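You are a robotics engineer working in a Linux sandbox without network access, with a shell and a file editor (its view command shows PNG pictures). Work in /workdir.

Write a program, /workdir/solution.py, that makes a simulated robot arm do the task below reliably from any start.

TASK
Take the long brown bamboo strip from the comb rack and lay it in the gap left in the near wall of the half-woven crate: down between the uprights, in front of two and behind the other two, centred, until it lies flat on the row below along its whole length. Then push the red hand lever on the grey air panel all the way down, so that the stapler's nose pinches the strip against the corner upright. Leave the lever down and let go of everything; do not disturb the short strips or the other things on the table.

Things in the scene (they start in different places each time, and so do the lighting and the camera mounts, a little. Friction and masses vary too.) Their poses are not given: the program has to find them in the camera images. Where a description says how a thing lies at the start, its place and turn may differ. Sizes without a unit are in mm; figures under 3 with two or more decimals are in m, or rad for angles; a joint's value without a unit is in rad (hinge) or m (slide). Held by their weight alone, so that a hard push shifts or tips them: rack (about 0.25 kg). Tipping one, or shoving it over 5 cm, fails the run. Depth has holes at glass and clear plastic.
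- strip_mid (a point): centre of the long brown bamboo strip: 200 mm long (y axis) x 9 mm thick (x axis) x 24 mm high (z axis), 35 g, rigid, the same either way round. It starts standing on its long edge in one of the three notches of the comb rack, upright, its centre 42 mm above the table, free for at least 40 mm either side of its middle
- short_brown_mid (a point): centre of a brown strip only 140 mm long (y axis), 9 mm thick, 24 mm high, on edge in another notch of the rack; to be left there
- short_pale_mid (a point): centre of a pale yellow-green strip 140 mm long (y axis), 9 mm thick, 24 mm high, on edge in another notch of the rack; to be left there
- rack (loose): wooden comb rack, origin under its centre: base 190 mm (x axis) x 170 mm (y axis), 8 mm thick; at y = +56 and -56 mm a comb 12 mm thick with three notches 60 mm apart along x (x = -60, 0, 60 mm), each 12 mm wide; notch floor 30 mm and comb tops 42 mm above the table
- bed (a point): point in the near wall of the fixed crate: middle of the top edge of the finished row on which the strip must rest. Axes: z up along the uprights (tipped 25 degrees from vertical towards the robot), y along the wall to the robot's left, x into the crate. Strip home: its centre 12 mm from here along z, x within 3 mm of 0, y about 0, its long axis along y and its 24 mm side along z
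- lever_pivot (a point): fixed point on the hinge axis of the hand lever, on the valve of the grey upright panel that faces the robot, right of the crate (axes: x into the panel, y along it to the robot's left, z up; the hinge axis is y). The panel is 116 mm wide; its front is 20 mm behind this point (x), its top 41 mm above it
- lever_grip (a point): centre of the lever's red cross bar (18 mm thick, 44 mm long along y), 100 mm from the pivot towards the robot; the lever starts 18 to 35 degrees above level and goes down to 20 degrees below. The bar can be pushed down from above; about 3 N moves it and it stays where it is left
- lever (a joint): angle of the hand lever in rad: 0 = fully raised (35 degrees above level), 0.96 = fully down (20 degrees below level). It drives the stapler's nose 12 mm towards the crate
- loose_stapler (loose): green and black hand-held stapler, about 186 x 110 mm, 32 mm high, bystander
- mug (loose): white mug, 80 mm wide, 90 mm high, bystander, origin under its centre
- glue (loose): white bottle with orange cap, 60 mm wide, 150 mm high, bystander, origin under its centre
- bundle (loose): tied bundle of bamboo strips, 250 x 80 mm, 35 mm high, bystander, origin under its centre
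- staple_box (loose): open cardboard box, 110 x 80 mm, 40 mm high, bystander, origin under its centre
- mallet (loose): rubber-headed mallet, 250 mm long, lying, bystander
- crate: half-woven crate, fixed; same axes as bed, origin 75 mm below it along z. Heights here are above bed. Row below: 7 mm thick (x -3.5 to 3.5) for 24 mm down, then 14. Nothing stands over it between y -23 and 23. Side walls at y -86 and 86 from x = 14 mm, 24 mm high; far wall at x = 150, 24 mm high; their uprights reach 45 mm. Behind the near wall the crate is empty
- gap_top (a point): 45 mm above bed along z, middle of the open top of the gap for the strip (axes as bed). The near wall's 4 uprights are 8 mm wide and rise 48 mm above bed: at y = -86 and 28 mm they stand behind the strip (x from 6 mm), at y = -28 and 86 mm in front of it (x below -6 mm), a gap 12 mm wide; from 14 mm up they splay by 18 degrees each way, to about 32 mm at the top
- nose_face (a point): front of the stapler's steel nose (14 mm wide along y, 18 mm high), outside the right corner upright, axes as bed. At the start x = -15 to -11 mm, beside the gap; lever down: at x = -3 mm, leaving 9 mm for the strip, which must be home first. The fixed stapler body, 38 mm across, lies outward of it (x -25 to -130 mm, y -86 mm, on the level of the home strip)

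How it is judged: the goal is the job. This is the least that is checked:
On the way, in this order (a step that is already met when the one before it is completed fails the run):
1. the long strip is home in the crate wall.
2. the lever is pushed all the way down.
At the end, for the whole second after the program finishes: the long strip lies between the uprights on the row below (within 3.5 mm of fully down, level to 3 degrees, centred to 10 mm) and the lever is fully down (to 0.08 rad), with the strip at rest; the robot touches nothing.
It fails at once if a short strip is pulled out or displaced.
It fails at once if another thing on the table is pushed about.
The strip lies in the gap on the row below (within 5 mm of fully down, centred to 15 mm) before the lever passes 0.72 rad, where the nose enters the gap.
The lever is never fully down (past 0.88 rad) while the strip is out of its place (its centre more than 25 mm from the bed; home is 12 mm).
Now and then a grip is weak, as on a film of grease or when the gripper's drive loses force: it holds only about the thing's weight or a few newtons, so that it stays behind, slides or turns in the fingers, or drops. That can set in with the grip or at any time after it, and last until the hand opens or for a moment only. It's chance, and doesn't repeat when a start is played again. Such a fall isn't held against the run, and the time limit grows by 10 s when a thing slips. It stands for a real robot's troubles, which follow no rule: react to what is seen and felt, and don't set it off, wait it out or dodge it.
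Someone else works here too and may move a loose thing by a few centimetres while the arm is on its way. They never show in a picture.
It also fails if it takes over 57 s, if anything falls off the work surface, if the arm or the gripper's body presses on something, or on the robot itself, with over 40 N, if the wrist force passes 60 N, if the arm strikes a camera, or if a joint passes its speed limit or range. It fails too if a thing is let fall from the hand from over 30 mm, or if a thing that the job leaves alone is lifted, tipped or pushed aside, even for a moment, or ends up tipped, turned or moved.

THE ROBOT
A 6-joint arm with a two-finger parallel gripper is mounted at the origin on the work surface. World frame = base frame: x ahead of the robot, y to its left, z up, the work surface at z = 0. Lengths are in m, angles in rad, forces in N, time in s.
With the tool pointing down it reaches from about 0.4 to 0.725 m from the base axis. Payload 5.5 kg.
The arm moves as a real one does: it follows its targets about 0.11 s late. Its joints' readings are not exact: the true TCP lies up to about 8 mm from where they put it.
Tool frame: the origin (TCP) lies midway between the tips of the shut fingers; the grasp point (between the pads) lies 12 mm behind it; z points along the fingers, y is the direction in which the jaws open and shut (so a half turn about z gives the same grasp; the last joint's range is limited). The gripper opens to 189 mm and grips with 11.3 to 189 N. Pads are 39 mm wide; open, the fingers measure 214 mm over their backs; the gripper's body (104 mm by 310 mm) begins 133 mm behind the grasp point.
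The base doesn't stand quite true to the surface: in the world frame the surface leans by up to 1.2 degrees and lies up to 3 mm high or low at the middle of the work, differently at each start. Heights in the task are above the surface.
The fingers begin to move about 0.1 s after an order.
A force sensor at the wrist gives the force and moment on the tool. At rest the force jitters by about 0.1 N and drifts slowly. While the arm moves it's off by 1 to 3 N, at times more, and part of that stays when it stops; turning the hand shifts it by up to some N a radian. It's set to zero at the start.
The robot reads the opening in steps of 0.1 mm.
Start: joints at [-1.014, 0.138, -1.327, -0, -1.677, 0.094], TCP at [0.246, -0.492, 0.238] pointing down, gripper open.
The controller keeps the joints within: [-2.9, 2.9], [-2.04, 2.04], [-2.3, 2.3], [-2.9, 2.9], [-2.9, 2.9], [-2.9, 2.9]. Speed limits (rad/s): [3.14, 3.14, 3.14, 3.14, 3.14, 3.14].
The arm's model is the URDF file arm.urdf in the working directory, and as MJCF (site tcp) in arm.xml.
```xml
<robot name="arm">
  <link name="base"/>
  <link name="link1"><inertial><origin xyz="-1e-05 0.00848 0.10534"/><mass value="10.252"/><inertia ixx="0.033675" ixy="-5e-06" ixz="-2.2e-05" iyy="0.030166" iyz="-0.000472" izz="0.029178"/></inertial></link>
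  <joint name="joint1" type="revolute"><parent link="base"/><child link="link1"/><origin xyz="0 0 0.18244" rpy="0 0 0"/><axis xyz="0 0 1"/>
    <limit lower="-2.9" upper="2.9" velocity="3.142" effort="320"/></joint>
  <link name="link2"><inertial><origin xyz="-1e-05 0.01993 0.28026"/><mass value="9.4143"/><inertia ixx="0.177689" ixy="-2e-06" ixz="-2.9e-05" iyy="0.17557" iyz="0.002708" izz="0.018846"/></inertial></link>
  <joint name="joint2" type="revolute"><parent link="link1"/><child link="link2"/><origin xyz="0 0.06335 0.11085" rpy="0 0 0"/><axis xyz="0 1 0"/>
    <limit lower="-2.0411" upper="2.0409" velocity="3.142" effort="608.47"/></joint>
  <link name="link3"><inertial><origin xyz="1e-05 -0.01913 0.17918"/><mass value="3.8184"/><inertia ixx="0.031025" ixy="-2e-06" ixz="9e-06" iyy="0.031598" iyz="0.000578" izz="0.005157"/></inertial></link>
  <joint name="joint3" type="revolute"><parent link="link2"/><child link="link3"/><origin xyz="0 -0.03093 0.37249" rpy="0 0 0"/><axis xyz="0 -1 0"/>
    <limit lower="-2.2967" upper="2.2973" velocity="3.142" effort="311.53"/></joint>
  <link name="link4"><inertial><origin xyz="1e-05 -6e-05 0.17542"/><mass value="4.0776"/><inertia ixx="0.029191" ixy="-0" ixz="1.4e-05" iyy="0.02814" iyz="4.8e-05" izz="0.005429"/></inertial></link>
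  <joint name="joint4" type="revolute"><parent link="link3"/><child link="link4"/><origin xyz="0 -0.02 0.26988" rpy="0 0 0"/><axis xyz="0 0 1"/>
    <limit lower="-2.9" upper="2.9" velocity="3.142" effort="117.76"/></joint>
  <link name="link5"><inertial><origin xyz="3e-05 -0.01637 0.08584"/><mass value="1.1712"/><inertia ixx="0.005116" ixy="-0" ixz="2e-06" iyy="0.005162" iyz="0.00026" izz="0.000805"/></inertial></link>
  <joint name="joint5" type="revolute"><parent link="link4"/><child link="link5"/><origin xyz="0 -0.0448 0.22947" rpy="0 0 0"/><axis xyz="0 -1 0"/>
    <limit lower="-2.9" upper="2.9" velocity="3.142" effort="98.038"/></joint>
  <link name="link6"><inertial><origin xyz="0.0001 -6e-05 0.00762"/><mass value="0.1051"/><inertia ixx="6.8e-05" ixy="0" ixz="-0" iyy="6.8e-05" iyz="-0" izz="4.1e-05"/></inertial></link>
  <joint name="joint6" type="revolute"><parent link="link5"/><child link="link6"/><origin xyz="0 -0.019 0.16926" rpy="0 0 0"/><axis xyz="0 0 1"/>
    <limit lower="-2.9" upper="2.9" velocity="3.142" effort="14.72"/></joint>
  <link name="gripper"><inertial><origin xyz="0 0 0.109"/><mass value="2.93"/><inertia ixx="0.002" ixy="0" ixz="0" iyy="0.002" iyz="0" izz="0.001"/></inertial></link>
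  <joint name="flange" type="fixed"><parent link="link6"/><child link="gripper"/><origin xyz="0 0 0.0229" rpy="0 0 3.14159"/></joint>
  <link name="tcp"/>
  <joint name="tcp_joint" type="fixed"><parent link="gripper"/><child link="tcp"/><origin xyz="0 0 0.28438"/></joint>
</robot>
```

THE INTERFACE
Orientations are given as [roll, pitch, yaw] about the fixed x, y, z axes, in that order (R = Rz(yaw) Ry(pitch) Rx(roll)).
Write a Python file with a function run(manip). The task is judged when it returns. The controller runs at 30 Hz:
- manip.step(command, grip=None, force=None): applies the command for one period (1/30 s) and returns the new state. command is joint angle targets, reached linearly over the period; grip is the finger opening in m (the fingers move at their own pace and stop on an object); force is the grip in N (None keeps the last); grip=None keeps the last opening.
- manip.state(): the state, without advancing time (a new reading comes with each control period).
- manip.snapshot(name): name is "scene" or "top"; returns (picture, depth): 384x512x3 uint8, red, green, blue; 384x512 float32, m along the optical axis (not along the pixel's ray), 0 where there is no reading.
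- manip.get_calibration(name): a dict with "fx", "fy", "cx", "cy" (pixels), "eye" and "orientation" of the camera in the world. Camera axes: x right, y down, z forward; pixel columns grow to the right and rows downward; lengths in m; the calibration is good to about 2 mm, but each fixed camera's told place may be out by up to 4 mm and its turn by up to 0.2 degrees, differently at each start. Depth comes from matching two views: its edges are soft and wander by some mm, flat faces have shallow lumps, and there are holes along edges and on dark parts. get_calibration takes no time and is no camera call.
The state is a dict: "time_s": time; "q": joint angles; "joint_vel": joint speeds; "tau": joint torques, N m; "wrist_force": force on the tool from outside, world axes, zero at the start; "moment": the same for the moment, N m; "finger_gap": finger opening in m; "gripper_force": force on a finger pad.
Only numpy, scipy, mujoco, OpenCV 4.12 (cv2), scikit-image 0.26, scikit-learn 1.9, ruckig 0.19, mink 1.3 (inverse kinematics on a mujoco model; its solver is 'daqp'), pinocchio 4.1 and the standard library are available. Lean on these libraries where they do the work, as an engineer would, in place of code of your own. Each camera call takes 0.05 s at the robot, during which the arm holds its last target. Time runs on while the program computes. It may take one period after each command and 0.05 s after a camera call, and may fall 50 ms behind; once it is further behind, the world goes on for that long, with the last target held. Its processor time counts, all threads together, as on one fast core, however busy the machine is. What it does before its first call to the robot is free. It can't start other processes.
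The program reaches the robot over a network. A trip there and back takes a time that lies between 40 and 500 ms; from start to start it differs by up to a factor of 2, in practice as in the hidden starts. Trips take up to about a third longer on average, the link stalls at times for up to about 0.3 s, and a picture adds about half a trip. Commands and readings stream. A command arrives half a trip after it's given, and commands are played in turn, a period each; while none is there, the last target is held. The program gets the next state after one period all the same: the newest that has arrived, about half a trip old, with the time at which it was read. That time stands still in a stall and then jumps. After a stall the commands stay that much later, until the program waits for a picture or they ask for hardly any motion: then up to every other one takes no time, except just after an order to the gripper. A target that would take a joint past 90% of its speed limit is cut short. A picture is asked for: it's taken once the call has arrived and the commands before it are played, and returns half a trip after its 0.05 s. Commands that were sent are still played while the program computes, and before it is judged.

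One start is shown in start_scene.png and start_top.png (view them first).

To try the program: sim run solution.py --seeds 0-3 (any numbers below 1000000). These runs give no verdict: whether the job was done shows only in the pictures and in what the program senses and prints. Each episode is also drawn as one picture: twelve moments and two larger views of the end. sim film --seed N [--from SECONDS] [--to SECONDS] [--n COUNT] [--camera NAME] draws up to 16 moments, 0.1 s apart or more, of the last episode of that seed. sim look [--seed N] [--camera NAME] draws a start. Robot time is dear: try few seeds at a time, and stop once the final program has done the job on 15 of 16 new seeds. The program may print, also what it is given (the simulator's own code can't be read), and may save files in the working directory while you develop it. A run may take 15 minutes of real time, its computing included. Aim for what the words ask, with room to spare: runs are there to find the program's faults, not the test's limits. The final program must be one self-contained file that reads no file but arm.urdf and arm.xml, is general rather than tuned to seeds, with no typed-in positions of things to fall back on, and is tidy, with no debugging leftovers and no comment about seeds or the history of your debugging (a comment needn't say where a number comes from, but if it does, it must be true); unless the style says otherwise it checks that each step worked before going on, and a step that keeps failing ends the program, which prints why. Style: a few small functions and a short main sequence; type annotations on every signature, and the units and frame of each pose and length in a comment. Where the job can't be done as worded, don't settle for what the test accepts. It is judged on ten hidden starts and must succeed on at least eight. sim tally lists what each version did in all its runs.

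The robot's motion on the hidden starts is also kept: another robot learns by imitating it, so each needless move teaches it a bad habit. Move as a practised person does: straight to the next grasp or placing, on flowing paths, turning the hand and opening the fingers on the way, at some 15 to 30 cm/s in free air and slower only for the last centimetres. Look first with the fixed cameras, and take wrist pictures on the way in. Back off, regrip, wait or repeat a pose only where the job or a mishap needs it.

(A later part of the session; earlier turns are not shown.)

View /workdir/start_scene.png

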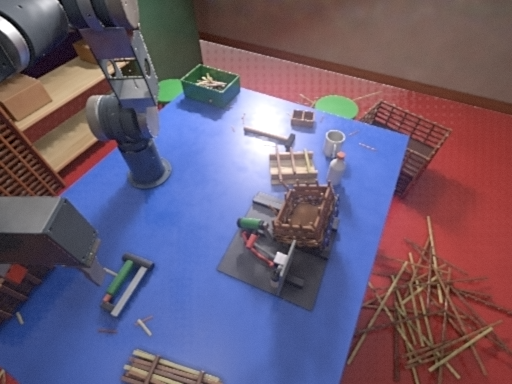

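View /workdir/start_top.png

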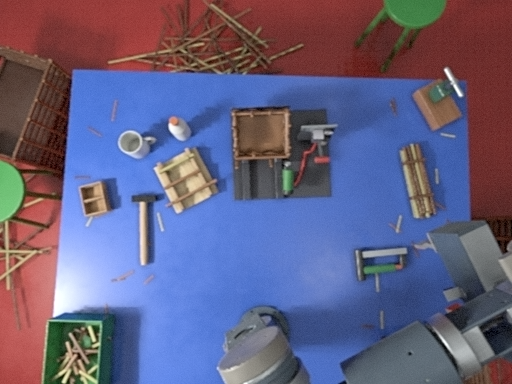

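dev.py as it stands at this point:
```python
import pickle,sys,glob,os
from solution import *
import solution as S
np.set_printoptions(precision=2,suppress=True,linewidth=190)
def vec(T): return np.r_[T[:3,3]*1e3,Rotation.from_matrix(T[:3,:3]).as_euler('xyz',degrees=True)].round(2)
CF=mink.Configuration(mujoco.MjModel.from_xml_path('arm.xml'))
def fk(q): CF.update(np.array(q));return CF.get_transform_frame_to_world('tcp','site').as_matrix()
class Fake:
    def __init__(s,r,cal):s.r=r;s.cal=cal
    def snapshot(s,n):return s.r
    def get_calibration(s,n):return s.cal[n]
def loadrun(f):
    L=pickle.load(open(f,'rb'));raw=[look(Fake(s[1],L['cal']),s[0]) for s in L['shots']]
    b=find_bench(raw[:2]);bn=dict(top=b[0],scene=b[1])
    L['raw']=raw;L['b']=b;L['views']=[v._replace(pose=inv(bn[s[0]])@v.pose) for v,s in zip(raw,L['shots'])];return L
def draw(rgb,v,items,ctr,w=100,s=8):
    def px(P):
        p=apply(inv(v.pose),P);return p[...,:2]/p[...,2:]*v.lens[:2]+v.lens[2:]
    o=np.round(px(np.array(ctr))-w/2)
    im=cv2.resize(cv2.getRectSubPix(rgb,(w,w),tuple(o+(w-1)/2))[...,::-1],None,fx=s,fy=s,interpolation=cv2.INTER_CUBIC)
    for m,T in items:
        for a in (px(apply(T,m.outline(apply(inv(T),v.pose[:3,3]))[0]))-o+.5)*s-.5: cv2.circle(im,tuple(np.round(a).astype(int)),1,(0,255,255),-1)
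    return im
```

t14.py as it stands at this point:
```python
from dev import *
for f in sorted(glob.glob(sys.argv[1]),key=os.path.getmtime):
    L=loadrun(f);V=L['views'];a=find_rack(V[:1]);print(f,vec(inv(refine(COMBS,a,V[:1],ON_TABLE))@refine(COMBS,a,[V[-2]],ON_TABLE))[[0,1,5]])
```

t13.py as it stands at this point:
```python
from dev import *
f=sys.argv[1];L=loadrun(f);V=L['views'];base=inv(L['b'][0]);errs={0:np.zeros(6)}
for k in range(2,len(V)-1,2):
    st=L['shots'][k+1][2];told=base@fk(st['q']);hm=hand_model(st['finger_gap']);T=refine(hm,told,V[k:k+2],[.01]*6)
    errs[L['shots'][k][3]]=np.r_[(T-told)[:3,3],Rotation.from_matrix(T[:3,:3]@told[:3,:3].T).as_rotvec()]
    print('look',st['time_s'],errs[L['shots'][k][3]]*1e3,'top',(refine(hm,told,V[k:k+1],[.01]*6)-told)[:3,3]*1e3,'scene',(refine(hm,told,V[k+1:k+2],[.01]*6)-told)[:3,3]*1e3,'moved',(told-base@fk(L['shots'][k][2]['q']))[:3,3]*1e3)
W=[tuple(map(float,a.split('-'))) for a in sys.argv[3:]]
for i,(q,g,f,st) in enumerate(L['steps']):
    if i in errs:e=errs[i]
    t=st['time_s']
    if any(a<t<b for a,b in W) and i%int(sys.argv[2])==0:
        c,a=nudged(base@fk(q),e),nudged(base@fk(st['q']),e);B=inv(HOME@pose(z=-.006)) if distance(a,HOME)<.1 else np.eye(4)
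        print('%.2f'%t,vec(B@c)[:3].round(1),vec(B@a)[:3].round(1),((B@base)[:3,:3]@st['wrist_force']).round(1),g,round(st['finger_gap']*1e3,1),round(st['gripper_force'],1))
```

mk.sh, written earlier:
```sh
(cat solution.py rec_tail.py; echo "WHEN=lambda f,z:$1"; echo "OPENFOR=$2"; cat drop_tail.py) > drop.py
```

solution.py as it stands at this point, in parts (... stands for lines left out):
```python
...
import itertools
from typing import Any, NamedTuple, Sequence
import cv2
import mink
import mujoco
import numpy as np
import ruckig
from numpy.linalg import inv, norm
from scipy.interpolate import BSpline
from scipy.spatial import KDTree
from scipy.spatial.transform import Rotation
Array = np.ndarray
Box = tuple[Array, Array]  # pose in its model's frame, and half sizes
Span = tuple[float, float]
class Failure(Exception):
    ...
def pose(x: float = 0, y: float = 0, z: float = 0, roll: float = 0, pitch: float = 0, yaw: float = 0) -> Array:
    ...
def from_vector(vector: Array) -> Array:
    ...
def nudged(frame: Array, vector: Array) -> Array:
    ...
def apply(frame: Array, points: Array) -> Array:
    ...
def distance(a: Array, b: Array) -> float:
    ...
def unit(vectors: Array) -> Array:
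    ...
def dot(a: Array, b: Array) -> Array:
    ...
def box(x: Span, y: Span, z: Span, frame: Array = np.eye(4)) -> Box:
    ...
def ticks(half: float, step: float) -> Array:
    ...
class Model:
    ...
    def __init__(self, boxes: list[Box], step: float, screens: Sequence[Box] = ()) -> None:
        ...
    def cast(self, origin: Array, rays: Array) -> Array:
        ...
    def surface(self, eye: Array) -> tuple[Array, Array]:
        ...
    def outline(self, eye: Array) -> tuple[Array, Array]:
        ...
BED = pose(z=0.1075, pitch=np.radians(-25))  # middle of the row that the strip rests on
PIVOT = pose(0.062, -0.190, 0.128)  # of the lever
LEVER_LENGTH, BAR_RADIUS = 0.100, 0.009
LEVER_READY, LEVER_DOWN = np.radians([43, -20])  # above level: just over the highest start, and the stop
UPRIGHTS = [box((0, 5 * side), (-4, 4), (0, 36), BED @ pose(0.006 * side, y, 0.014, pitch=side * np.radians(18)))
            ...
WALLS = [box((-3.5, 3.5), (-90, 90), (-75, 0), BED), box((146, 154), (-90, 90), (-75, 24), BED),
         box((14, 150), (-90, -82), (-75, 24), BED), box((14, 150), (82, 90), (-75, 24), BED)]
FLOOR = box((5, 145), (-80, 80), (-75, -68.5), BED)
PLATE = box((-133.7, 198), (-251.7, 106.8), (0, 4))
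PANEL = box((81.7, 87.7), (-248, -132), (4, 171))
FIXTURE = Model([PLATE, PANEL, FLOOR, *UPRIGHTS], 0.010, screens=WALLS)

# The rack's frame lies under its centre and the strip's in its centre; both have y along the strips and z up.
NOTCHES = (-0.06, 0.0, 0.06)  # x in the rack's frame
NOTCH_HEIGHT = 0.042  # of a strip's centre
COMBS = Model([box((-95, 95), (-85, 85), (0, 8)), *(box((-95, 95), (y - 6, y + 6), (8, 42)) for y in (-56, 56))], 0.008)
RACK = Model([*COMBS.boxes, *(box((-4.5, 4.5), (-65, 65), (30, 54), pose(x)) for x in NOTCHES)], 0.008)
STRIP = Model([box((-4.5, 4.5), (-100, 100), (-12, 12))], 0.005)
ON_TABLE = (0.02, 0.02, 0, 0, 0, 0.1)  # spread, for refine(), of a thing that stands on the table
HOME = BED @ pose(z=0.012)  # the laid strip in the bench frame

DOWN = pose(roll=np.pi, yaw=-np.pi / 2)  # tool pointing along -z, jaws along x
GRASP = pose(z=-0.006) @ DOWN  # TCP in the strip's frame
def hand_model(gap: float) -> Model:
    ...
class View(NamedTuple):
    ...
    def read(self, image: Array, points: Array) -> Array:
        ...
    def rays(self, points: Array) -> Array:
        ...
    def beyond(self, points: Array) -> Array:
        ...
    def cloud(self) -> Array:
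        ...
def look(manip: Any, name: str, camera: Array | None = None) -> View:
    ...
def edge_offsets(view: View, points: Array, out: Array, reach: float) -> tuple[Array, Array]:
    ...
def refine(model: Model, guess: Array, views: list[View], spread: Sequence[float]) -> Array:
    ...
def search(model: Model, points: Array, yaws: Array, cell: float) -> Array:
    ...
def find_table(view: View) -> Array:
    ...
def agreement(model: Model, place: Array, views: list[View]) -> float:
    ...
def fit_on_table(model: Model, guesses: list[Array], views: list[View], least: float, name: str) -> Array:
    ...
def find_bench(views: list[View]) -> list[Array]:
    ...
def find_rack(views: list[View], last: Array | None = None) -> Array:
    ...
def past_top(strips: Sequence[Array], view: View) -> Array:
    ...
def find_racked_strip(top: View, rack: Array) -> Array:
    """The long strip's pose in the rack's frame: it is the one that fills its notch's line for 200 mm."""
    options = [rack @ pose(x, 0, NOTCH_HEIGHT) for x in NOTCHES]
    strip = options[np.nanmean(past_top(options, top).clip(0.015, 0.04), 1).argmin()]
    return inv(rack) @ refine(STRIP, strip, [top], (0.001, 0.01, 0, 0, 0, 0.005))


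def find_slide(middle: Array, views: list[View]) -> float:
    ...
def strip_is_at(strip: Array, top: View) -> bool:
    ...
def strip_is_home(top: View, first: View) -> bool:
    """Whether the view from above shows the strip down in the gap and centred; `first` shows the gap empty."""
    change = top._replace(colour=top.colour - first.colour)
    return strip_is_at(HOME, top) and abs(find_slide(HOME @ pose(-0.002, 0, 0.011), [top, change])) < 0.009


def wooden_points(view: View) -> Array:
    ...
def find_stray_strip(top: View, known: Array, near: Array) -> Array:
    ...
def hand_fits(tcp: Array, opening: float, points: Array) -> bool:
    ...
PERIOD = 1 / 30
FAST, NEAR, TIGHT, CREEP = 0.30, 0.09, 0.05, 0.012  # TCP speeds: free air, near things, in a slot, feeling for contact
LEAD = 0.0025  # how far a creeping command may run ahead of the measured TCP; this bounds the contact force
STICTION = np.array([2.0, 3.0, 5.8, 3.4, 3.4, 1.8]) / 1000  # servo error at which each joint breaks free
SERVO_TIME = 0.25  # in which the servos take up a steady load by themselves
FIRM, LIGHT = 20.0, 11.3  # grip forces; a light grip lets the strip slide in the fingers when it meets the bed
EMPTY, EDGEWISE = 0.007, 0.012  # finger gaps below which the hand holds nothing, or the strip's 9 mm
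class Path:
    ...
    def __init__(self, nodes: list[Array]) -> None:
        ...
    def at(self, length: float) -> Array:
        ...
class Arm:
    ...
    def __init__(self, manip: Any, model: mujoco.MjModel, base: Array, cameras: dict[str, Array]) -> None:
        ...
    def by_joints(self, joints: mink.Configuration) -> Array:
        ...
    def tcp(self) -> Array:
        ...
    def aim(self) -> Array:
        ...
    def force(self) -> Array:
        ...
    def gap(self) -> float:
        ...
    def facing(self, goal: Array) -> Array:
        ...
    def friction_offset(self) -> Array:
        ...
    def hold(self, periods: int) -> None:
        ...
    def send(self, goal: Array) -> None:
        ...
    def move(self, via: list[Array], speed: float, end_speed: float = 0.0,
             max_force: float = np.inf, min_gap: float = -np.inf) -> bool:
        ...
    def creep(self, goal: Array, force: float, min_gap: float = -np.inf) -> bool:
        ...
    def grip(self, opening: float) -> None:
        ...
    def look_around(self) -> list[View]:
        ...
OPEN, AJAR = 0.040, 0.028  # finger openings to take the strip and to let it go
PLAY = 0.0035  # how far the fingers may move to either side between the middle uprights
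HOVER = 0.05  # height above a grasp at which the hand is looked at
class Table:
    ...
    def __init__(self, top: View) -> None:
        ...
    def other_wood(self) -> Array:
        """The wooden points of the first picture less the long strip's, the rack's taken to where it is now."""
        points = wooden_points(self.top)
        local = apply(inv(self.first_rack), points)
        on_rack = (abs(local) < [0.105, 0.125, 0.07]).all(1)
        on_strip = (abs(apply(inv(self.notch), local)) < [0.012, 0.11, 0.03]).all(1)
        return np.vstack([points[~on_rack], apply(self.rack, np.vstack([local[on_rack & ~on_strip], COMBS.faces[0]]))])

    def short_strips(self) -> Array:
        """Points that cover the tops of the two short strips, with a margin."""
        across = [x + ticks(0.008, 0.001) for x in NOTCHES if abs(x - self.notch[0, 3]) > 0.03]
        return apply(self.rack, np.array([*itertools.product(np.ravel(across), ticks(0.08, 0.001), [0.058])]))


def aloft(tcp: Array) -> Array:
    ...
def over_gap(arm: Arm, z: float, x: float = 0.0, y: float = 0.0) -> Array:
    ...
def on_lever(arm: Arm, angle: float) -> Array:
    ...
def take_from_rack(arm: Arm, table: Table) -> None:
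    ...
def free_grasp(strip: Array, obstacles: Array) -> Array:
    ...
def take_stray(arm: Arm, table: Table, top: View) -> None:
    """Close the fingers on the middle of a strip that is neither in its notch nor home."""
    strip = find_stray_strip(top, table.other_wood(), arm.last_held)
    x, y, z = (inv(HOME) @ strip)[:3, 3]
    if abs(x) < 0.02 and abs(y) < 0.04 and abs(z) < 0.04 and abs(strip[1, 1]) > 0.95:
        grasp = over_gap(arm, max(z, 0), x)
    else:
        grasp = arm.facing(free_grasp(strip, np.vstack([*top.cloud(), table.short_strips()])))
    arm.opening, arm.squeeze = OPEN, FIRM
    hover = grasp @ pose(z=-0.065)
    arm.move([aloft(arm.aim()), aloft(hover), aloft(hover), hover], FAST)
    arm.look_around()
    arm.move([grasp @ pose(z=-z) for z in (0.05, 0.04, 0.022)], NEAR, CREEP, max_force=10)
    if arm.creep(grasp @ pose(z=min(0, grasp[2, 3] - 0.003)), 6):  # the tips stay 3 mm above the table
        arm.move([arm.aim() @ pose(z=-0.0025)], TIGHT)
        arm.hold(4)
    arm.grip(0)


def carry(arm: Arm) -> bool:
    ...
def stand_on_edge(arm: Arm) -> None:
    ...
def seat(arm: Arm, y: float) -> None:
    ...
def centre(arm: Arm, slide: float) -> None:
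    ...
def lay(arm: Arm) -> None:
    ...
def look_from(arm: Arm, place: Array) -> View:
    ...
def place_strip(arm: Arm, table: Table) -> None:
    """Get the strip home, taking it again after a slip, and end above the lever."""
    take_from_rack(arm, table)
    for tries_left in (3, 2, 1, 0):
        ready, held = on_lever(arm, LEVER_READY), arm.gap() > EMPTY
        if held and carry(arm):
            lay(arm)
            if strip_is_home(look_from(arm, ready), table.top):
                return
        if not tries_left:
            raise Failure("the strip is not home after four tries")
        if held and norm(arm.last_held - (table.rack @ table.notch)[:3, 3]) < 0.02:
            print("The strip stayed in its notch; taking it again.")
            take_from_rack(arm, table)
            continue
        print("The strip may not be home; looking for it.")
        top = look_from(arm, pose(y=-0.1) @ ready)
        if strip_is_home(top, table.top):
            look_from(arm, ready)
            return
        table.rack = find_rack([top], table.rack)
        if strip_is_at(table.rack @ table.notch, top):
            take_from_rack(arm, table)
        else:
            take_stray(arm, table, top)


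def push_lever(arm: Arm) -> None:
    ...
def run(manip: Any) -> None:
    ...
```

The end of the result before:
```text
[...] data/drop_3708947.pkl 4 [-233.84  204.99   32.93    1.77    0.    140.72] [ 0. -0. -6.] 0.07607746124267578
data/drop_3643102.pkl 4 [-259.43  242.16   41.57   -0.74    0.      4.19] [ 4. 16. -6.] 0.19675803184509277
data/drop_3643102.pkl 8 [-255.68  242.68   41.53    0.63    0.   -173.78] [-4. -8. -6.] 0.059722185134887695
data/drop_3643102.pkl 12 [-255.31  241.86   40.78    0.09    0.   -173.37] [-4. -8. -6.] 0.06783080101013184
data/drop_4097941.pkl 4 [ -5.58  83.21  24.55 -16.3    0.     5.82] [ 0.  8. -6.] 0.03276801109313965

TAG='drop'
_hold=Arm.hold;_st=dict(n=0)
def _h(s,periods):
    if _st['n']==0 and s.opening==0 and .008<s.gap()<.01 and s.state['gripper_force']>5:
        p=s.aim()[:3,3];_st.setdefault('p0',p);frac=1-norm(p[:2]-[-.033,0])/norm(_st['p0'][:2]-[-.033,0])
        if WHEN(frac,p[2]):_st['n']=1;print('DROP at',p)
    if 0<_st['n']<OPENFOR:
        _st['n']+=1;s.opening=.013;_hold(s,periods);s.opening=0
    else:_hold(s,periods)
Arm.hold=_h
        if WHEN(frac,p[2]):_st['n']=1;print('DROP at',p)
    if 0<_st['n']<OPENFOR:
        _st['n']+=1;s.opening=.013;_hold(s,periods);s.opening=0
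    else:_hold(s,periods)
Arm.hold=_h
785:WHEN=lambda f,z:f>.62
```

```bash
cd /workdir && python3 - <<'E'
from dev import *
L=loadrun('data/drop_3643102.pkl')
i=[k for k,s in enumerate(L['steps']) if s[1]==.013][0]
for k in (i-1,i):print(vec(inv(L['b'][0])@fk(L['steps'][k][0])))
E
cp data/drop_3643102.pkl data/old12.pkl
```

```text
[-253.8   275.5   129.34 -179.53   -1.27  -62.88]
[-251.17  271.57  137.82 -179.19   -1.35  -63.24]
```

```bash
cd /workdir && sh mk.sh 'z>.13' 5 && sim run drop.py --seeds 12
```

```text
seed 12: ran (37.39 s, 0.89 s of it while the program computed)
  peaks (forces smoothed over 0.04 s; joint_speed as a share of its limit): {'wrist_N': 30.27, 'joint_speed': 0.34}
  printed:
      find_rack [-255.   287.2    0.     0.    -0.    28.2]
      find_racked_strip [ 0.2  6.  42.   0.   0.   0. ]
      find_rack [-253.6  287.5    0.    -0.    -0.    28. ]
    DROP at [-0.25  0.28  0.13]
      move cut 8.4917 [-146.8  140.   211.5] [ 1.5 -0.3  0.2] 0.0004
    The strip may not be home; looking for it.
      strip_is_home False
      find_rack [-255.1  287.5    0.     0.    -0.    28. ]
      find_slide -0.005
      find_stray_strip [-257.7  255.6   40.6   -1.     0.    15.2]
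      hand_fits False
      hand_fits True
      creep True 15.7-17.9 [ 0.  -0.1 -6.5] [-3.5 -2.5 16.4] 0.04
      find_slide 0.003
      creep False 22.4-26.3 [ -0.    0.3 -19.1] [12.2  0.4 12. ] 0.0112
      creep False 26.7-28.1 [-0.6 -0.5 -0.4] [-0.1  0.  -0.1] 0.0089
      creep True 29.4-29.9 [-0.5 -0.9 -9.8] [-12.8  -4.   19.9] 0.0089
      find_slide 0.006
      strip_is_home True
      creep True 34.3-35.3 [-0.1 -0.5 -7.6] [ 0.9  0.  16.1] 0.0005
    Done: the strip is home and the lever is down.
    data/drop_3643102.pkl
seed 12 drawn, picture: /workdir/pics/film_32_12.png
1 run
```

```bash
cd /workdir && sim tally | tail -3; sim run solution.py --seeds 100-103
```

View /workdir/pics/film_32_12.png

```text
version 14, drop.py: 1 runs, on seeds 13; peak wrist force 4 N, highest fall 132 mm, largest shift of a thing to be left alone 0 mm
version 15, drop.py: 1 runs, on seeds 12; peak wrist force 30 N, highest fall 50 mm, largest shift of a thing to be left alone 13 mm
The program as it stands hasn't run.
seed 100: ran (17.57 s, 0.56 s of it while the program computed)
  peaks (forces smoothed over 0.04 s; joint_speed as a share of its limit): {'wrist_N': 21.33, 'joint_speed': 0.41}
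  printed:
    Done: the strip is home and the lever is down.
seed 101: ran (18.33 s, 0.59 s of it while the program computed)
  peaks (forces smoothed over 0.04 s; joint_speed as a share of its limit): {'wrist_N': 25.94, 'joint_speed': 0.41}
  printed:
    Done: the strip is home and the lever is down.
seed 102: ran (18.88 s, 0.58 s of it while the program computed)
  peaks (forces smoothed over 0.04 s; joint_speed as a share of its limit): {'wrist_N': 24.59, 'joint_speed': 0.35}
  printed:
    Done: the strip is home and the lever is down.
seed 103: ran (18.72 s, 0.58 s of it while the program computed)
  peaks (forces smoothed over 0.04 s; joint_speed as a share of its limit): {'wrist_N': 25.55, 'joint_speed': 0.42}
  printed:
    Done: the strip is home and the lever is down.
seed 100 drawn, picture: /workdir/pics/film_36_100.png
seed 101 drawn, picture: /workdir/pics/film_36_101.png
seed 102 drawn, picture: /workdir/pics/film_36_102.png
seed 103 drawn, picture: /workdir/pics/film_36_103.png
4 run
```

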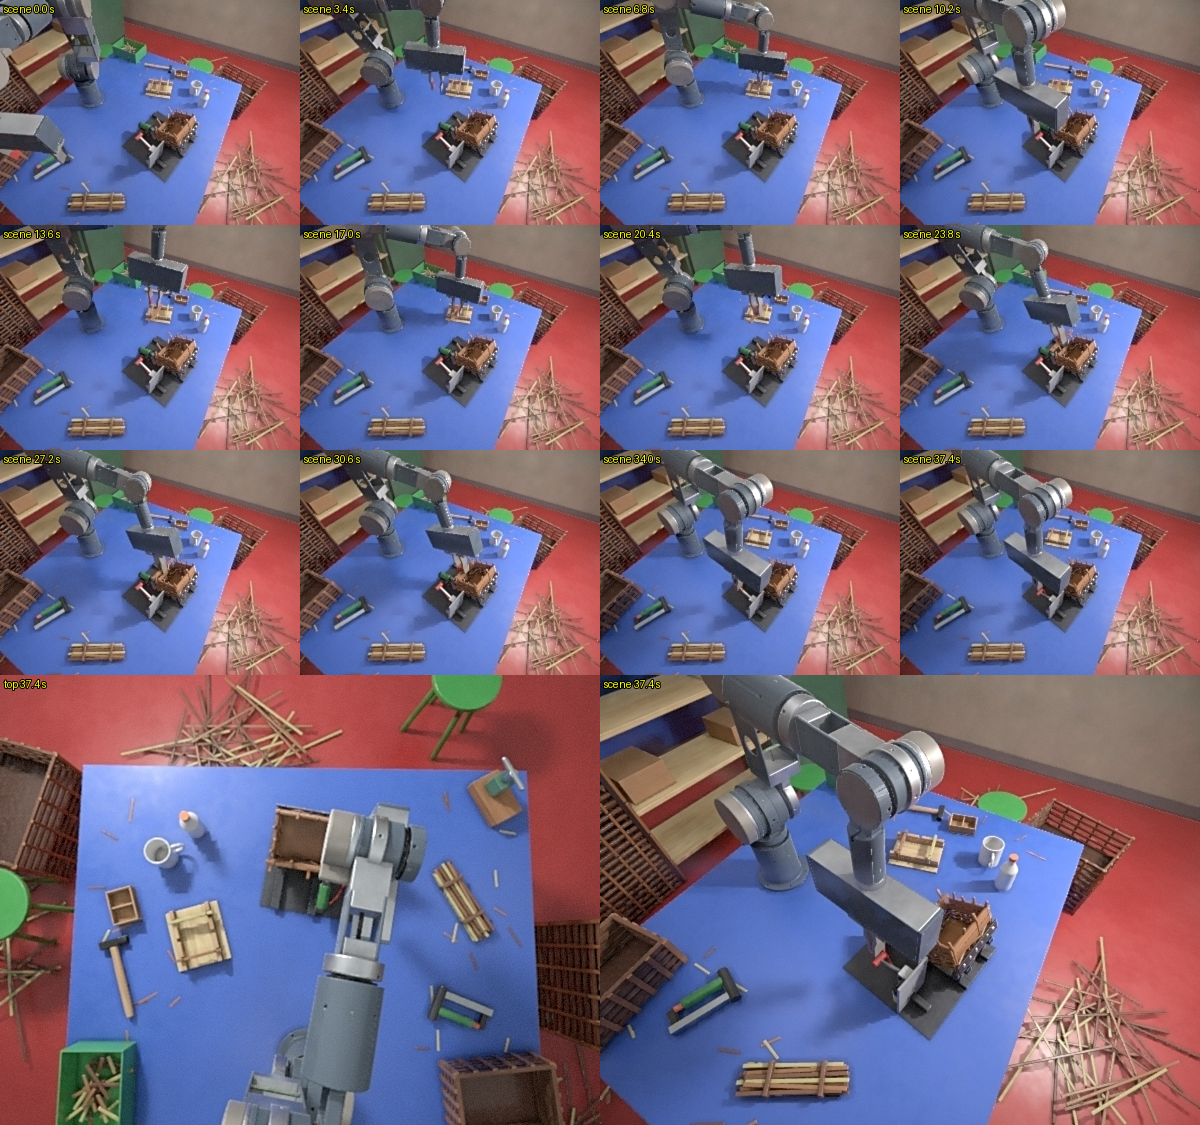

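```bash
cd /workdir && sim tally | tail -2; python3 t14.py data/drop_3643102.pkl; python3 t13.py data/drop_3643102.pkl 1 17.5-19.8
```

View /workdir/pics/film_36_100.png

```text
version 15, drop.py: 1 runs, on seeds 12; peak wrist force 30 N, highest fall 50 mm, largest shift of a thing to be left alone 13 mm
version 16, solution.py as it stands: 4 runs, on seeds 100-103; peak wrist force 26 N, highest fall 0 mm, largest shift of a thing to be left alone 2 mm
data/drop_3643102.pkl [-7.07  1.14 -3.31]
look 5.0167 [ 5.08  7.87  1.54 24.48  3.77 -8.53] top [3.88 6.92 2.72] scene [9.73 4.51 0.93] moved [-0.02  0.01 -0.37]
look 11.15 [  2.93  -0.39   0.4   11.07  -7.22 -16.37] top [4.14 2.26 6.05] scene [ 2.67 -0.6   0.1 ] moved [-0.86  0.17 -1.7 ]
look 14.8167 [ 4.68  9.92  1.92 30.4   4.88 -8.75] top [3.43 8.49 4.53] scene [9.2  6.19 1.05] moved [ 0.59 -0.65 -0.92]
look 21.55 [  6.14   0.63   3.     8.08  -9.19 -11.94] top [3.6  1.28 7.99] scene [5.88 1.51 2.58] moved [-0.3  -0.9  -1.89]
look 33.0333 [  4.06  -0.46   0.07   7.64  -9.58 -14.41] top [0.4  0.45 3.12] scene [ 4.28 -0.45  0.21] moved [-0.19 -0.69 -1.41]
17.51 [-254.9  258.4   41.9] [-254.9  258.5   44.2] [-0.6  0.2  0.3] 0.04 40.0 0.0
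17.54 [-254.9  258.4   41.7] [-254.9  258.5   43.9] [-0.4  0.3  0.4] 0.04 40.0 0.0
17.57 [-254.9  258.4   41.4] [-254.9  258.5   43.5] [-0.4  0.4  0.1] 0.04 40.0 0.0
17.62 [-254.9  258.4   41. ] [-254.9  258.4   43.1] [-0.4  0.2  0. ] 0.04 40.0 0.0
17.65 [-254.9  258.4   40.6] [-254.9  258.4   42.8] [-0.7  0.2  0.1] 0.04 40.0 0.0
17.68 [-254.9  258.4   40.3] [-254.9  258.4   42.5] [-0.7 -0.   0.2] 0.04 40.0 0.0
17.70 [-254.9  258.4   40. ] [-254.9  258.4   42.3] [-0.4 -0.2  0.5] 0.04 40.0 0.0
17.73 [-254.9  258.4   39.8] [-254.9  258.4   42.1] [-0.6 -0.2 -0.1] 0.04 40.0 0.0
17.77 [-254.9  258.4   39.6] [-254.9  258.4   41.8] [-0.9 -0.1  0.2] 0.04 40.0 0.0
17.81 [-254.9  258.4   39.2] [-254.9  258.4   41.5] [-1.4 -0.5  4.4] 0.04 40.0 2.5
17.84 [-254.9  258.4   39. ] [-254.8  258.4   41.3] [-2.9 -1.5 12.2] 0.04 40.0 6.2
17.88 [-252.7  261.9   47.5] [-254.8  258.5   41.2] [-3.6 -2.3 16.6] 0.04 40.0 8.3
17.92 [-252.9  261.5   46.8] [-254.8  258.5   41.2] [-4.3 -3.1 21.3] 0.04 40.0 10.4
17.94 [-253.1  261.4   46.5] [-254.8  258.5   41.1] [-4.9 -3.5 23.9] 0.04 40.0 11.6
17.98 [-253.2  261.1   46.6] [-254.8  258.5   41.1] [-5.3 -4.4 27.5] 0.04 40.0 13.5
18.01 [-253.4  261.    46.9] [-254.8  258.6   41. ] [-6.3 -5.1 31.6] 0.04 40.0 15.5
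18.04 [-253.6  260.7   46.9] [-254.7  258.6   41. ] [-6.2 -5.1 29.9] 0.04 40.0 14.7
18.07 [-253.8  260.4   46.9] [-254.7  258.6   41. ] [-6.  -5.1 30. ] 0.04 40.0 14.8
18.10 [-254.   260.2   46.6] [-254.8  258.5   41. ] [-4.3 -2.3 28.7] 0.04 40.0 14.2
18.13 [-254.1  260.    46.3] [-254.8  258.5   41. ] [-3.3 -0.7 28.5] 0.04 40.0 14.2
18.18 [-254.2  259.8   46. ] [-254.8  258.4   41.1] [-1.8  0.9 21.5] 0.04 40.0 10.7
18.22 [-254.3  259.6   45.7] [-254.9  258.4   41.2] [-1.   2.2 17.6] 0.04 40.0 8.4
18.24 [-254.4  259.4   45.4] [-254.9  258.4   41.2] [-0.5  3.4 15.3] 0.04 40.0 7.6
18.27 [-254.5  259.3   45.2] [-254.9  258.3   41.3] [ 0.1  4.4 14.6] 0.04 40.0 7.2
18.31 [-254.6  259.2   45. ] [-254.9  258.3   41.3] [ 0.1  5.  14.6] 0 40.0 7.3
18.35 [-254.6  259.1   44.9] [-254.9  258.3   41.3] [ 0.2  4.8 14.6] 0 40.0 7.3
18.38 [-254.6  259.    44.7] [-254.9  258.3   41.3] [ 0.2  4.9 14.7] 0 40.0 7.3
18.42 [-254.7  259.    44.6] [-254.9  258.3   41.3] [ 0.2  4.9 14.6] 0 40.0 7.3
18.44 [-254.7  258.9   44.5] [-254.9  258.3   41.3] [ 0.2  4.9 14.8] 0 40.0 7.3
18.48 [-254.8  258.9   44.4] [-254.9  258.3   41.3] [ 0.2  4.9 14.8] 0 40.0 7.3
18.52 [-254.8  258.8   44.3] [-254.9  258.3   41.3] [ 0.3  4.8 14.7] 0 40.0 7.3
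18.54 [-254.8  258.8   44.3] [-254.8  258.3   41.3] [ 7.5  3.1 14.2] 0 38.9 6.4
18.58 [-254.8  258.7   44.2] [-254.7  258.2   41.3] [ 6.1  0.9 13.8] 0 31.7 6.2
18.62 [-254.8  258.7   44.2] [-254.7  258.2   41.3] [ 7.4  1.  12.7] 0 23.9 17.7
18.63 [-254.9  258.7   44.1] [-254.7  258.2   41.3] [ 1.8 -0.  14.3] 0 23.9 24.9
18.67 [-254.9  258.7   44.1] [-254.7  258.2   41.3] [ 2.8  0.5 14.1] 0 23.9 25.0
18.70 [-254.9  258.6   44.2] [-254.7  258.2   41.3] [ 2.8  0.4 14.1] 0 23.9 25.0
18.74 [-254.9  258.7   44.7] [-254.7  258.2   41.3] [ 2.9  0.5 14. ] 0 23.9 25.0
18.77 [-255.   258.7   45.6] [-254.7  258.2   41.3] [ 2.7  0.5 14. ] 0 23.9 25.0
18.80 [-255.   258.7   46.8] [-254.7  258.2   41.3] [ 2.8  0.5 14. ] 0 23.9 25.0
18.85 [-255.1  258.8   48.4] [-254.7  258.2   41.3] [ 3.   0.4 14. ] 0 23.9 25.0
18.88 [-255.2  258.8   50. ] [-254.7  258.2   41.3] [ 2.8  0.4 14.1] 0 23.9 25.0
18.91 [-255.2  258.9   51.6] [-254.7  258.2   41.3] [ 2.9  0.5 14. ] 0 23.9 25.0
18.93 [-255.3  259.    53.3] [-254.7  258.2   41.3] [ 2.9  0.4 14.1] 0 23.9 25.0
18.98 [-255.3  259.    54.9] [-254.8  258.    41.3] [ 4.6  4.7 12.5] 0 23.9 23.8
19.01 [-255.4  259.    56.6] [-255.1  257.6   41.3] [ 3.3  6.3 12.1] 0 23.9 24.2
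19.03 [-255.4  259.    58.3] [-255.4  257.    41.4] [2.1 4.3 6.5] 0 23.9 22.1
19.06 [-255.4  259.    60.1] [-256.   256.1   41.6] [0.4 2.8 1.4] 0 23.9 20.2
19.09 [-255.4  259.    62.2] [-256.8  254.8   42.1] [-1.9 -1.1 -2.1] 0 23.9 20.0
19.14 [-255.4  259.    64.8] [-257.3  254.    44.4] [-1.8 -0.  -1.5] 0 23.9 20.0
19.18 [-255.4  259.    68. ] [-257.   254.2   46.5] [-1.2  0.1 -1.3] 0 23.9 20.0
19.21 [-255.4  259.    71.9] [-256.6  254.7   48.9] [-1.1  1.9 -0.2] 0 23.9 20.0
19.24 [-255.3  258.9   76.6] [-256.2  255.3   51.4] [-0.6  0.7 -0.5] 0 23.9 20.0
19.27 [-255.2  258.7   82. ] [-255.8  255.8   53.8] [-0.3  0.1 -1.1] 0 23.9 20.0
19.29 [-254.8  258.3   88.3] [-255.7  256.    55.1] [-0.   0.5 -0.7] 0 23.9 20.0
19.32 [-254.   257.6   95.3] [-255.4  256.3   57.7] [ 0.1  1.6 -0. ] 0 23.9 20.0
19.38 [-253.1  256.6  103.1] [-255.   256.7   62.1] [-0.2 -0.6 -1.1] 0 23.9 20.0
19.39 [-251.9  255.2  111.5] [-254.9  256.8   63.8] [ 0.5 -0.1 -0.8] 0 23.9 20.0
19.42 [-250.5  253.4  120.3] [-254.8  256.8   66.6] [ 0.5  0.4 -1.8] 0 23.9 20.0
19.47 [-248.8  251.2  129.3] [-254.5  257.    73.1] [-0.4  0.7 -2.4] 0 23.9 20.0
19.52 [-246.5  248.2  138.2] [-254.2  257.    81.2] [-0.9  1.  -2.2] 0 23.9 20.0
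19.53 [-243.6  244.3  146.6] [-254.2  256.9   84.2] [-0.9  0.4 -1.9] 0 23.9 20.0
19.56 [-240.   239.6  154.4] [-254.1  256.8   89. ] [-1.  -0.4 -1.3] 0 23.9 20.0
19.58 [-236.8  232.9  159.7] [-254.   256.7   94.3] [-0.1 -0.3 -1.7] 0 23.9 20.0
19.62 [-234.1  224.4  162.7] [-253.9  256.3  101.8] [-1.1  1.5 -2.4] 0 23.9 20.0
19.68 [-228.9  218.8  168.7] [-252.7  254.3  118.2] [-1.9  2.5 -0.4] 0 23.9 20.0
19.70 [-223.5  212.7  174. ] [-252.   253.4  122.5] [-2.9  2.5 -1.1] 0 23.9 20.0
19.73 [-217.4  207.1  178.6] [-250.   251.   131.2] [-0.8  2.2  0.2] 0 23.9 20.0
19.78 [-210.7  201.9  182.8] [-245.8  245.7  143.7] [-1.7  0.2  1.9] 0 23.9 20.0
```

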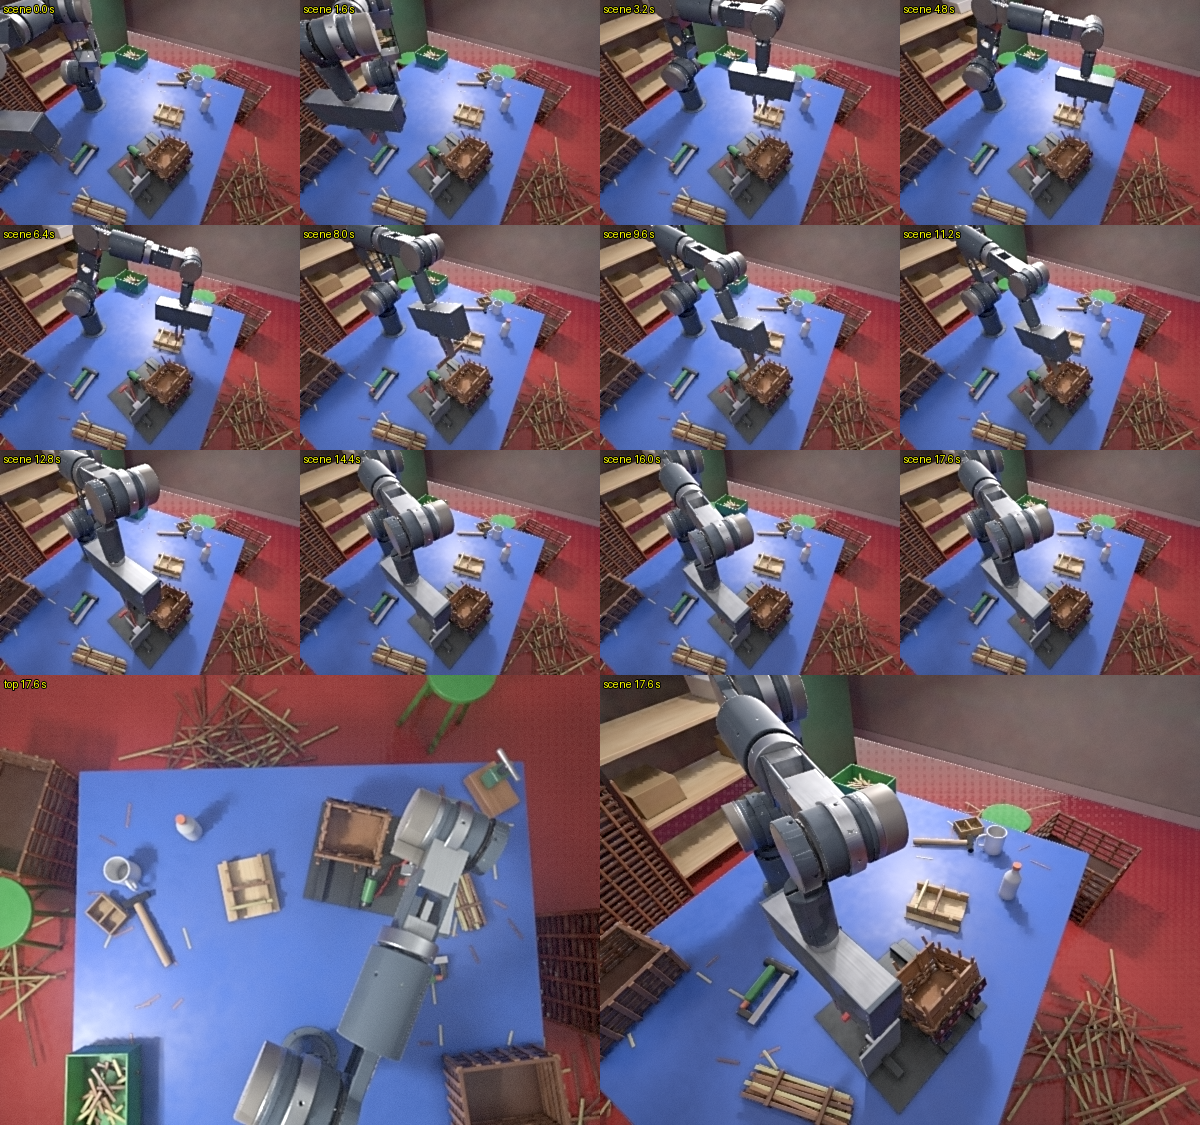

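```bash
cd /workdir && python3 - <<'E'
s=open('solution.py').read()
def rep(a,b):
    global s
    assert s.count(a)==1,a
    s=s.replace(a,b)
rep('''    if arm.creep(grasp @ pose(z=min(0, grasp[2, 3] - 0.003)), 6):  # the tips stay 3 mm above the table
''','''    if arm.creep(grasp @ pose(z=min(0, grasp[2, 3] - table.lowest_tips(strip))), 6):
''')
rep('''    def short_strips(self) -> Array:
''','''    def lowest_tips(self, strip: Array) -> float:
        """The height that keeps the fingertips just clear of the combs or the table under a dropped strip."""
        x, y, top = (inv(self.rack) @ strip @ pose(z=0.012))[:3, 3]
        on_combs = abs(x) < 0.13 and abs(y) < 0.1 and top > COMB_HEIGHT + 0.006
        return COMB_HEIGHT + 0.002 if on_combs else 0.003

    def short_strips(self) -> Array:
''')
rep("NOTCH_HEIGHT = 0.042  # of a strip's centre","COMB_HEIGHT = 0.042  # which is also that of a racked strip's centre")
s=s.replace('NOTCH_HEIGHT','COMB_HEIGHT')
rep('''    change = top._replace(colour=top.colour - first.colour)
    return strip_is_at(HOME, top) and abs(find_slide(HOME @ pose(-0.002, 0, 0.011), [top, change])) < 0.009
''','''    if not strip_is_at(HOME, top):
        return False
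    change = top._replace(colour=top.colour - first.colour)
    off = abs(find_slide(HOME @ pose(-0.002, 0, 0.011), [top, change]))
    print(f"The strip is seen in the gap, {1000 * off:.0f} mm off centre.")
    return off < 0.009
''')
rep("(table.rack @ table.notch)[:3, 3]) < 0.02:","(table.rack @ table.notch)[:3, 3]) < 0.025:")
open('solution.py','w').write(s)
E
awk 'length>120' solution.py
sh mk.sh 'z>.13' 5 && sim run drop.py --seeds 12; sh mk.sh 'z>.0362' 19 && sim run drop.py --seeds 14; sim tally | tail -3
```

```text
seed 12: ran (45.42 s, 1.15 s of it while the program computed)
  peaks (forces smoothed over 0.04 s; joint_speed as a share of its limit): {'wrist_N': 26.12, 'joint_speed': 0.33}
  printed:
      find_rack [-255.   287.2    0.     0.    -0.    28.2]
      find_racked_strip [ 0.2  6.  42.   0.   0.   0. ]
      find_rack [-253.6  287.4    0.    -0.    -0.    28. ]
    DROP at [-0.25  0.28  0.13]
      move cut 8.425 [-147.   140.2  211.5] [ 0.8 -1.9  1.6] 0.0004
    The strip may not be home; looking for it.
      strip_is_home False
      find_rack [-255.1  287.6    0.     0.    -0.    28.1]
      find_slide -0.005
      find_stray_strip [-259.1  253.9   41.2   -1.     0.    15.6]
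      hand_fits False
      hand_fits True
      creep False 15.7-17.5 [ 0.  -0.  -0.5] [-0.1 -0.   0. ] 0.04
      move cut 19.05 [-250.8  249.3  129.2] [0.1 0.2 2.5] 0.0004
    The strip may not be home; looking for it.
      strip_is_home False
      find_rack [-255.1  287.6    0.     0.    -0.    28. ]
      find_slide -0.004
      find_stray_strip [-255.5  256.7   41.1   -0.8    0.    14.9]
      hand_fits True
      creep False 26.9-28.8 [-0.2  0.2 -0.4] [-0.2 -0.   0.2] 0.04
      find_slide -0.001
      creep False 33.3-37.3 [ -0.   -0.2 -21.7] [18.3 -0.8  9.2] 0.0101
      creep True 37.8-38.1 [ 1.5  1.1 -6.9] [12.1 -0.9 10. ] 0.0089
      find_slide 0.001
    The strip is seen in the gap, 1 mm off centre.
      strip_is_home True
      creep True 42.4-43.3 [-0.1 -0.6 -8. ] [ 1.1 -0.1 15.7] 0.0005
    Done: the strip is home and the lever is down.
    data/drop_3643102.pkl
seed 12 drawn, picture: /workdir/pics/film_37_12.png
1 run
seed 14: ran (26.68 s, 0.87 s of it while the program computed)
  peaks (forces smoothed over 0.04 s; joint_speed as a share of its limit): {'wrist_N': 23.52, 'joint_speed': 0.52}
  printed:
      find_rack [-125.2  267.7   -0.     0.    -0.   -24.2]
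      find_racked_strip [ 0.5  4.1 42.  -0.  -0.  -0. ]
      find_rack [-125.   268.     0.     0.     0.   -24.3]
    DROP at [-0.12  0.27  0.04]
      move cut 7.0 [-102.8  200.9  192. ] [-1.1 -0.7  1.3] 0.0004
    The strip may not be home; looking for it.
      strip_is_home False
      find_rack [-125.1  267.8    0.     0.     0.   -24. ]
      find_rack [-124.7  268.1    0.     0.     0.   -24.4]
      find_slide -0.007
      creep True 19.1-19.8 [ 0.3 -0.1 -5.2] [-12.5   1.4  21.1] 0.0089
      find_slide -0.003
    The strip is seen in the gap, 3 mm off centre.
      strip_is_home True
      creep True 23.9-24.6 [ 0.7  0.1 -8.3] [ 0.8 -0.6 16.2] 0.0005
    Done: the strip is home and the lever is down.
    data/drop_3800893.pkl
seed 14 drawn, picture: /workdir/pics/film_38_14.png
1 run
version 17, drop.py: 1 runs, on seeds 12; peak wrist force 26 N, highest fall 50 mm, largest shift of a thing to be left alone 0 mm
version 18, drop.py: 1 runs, on seeds 14; peak wrist force 24 N, highest fall 0 mm, largest shift of a thing to be left alone 0 mm
The program as it stands hasn't run.
```

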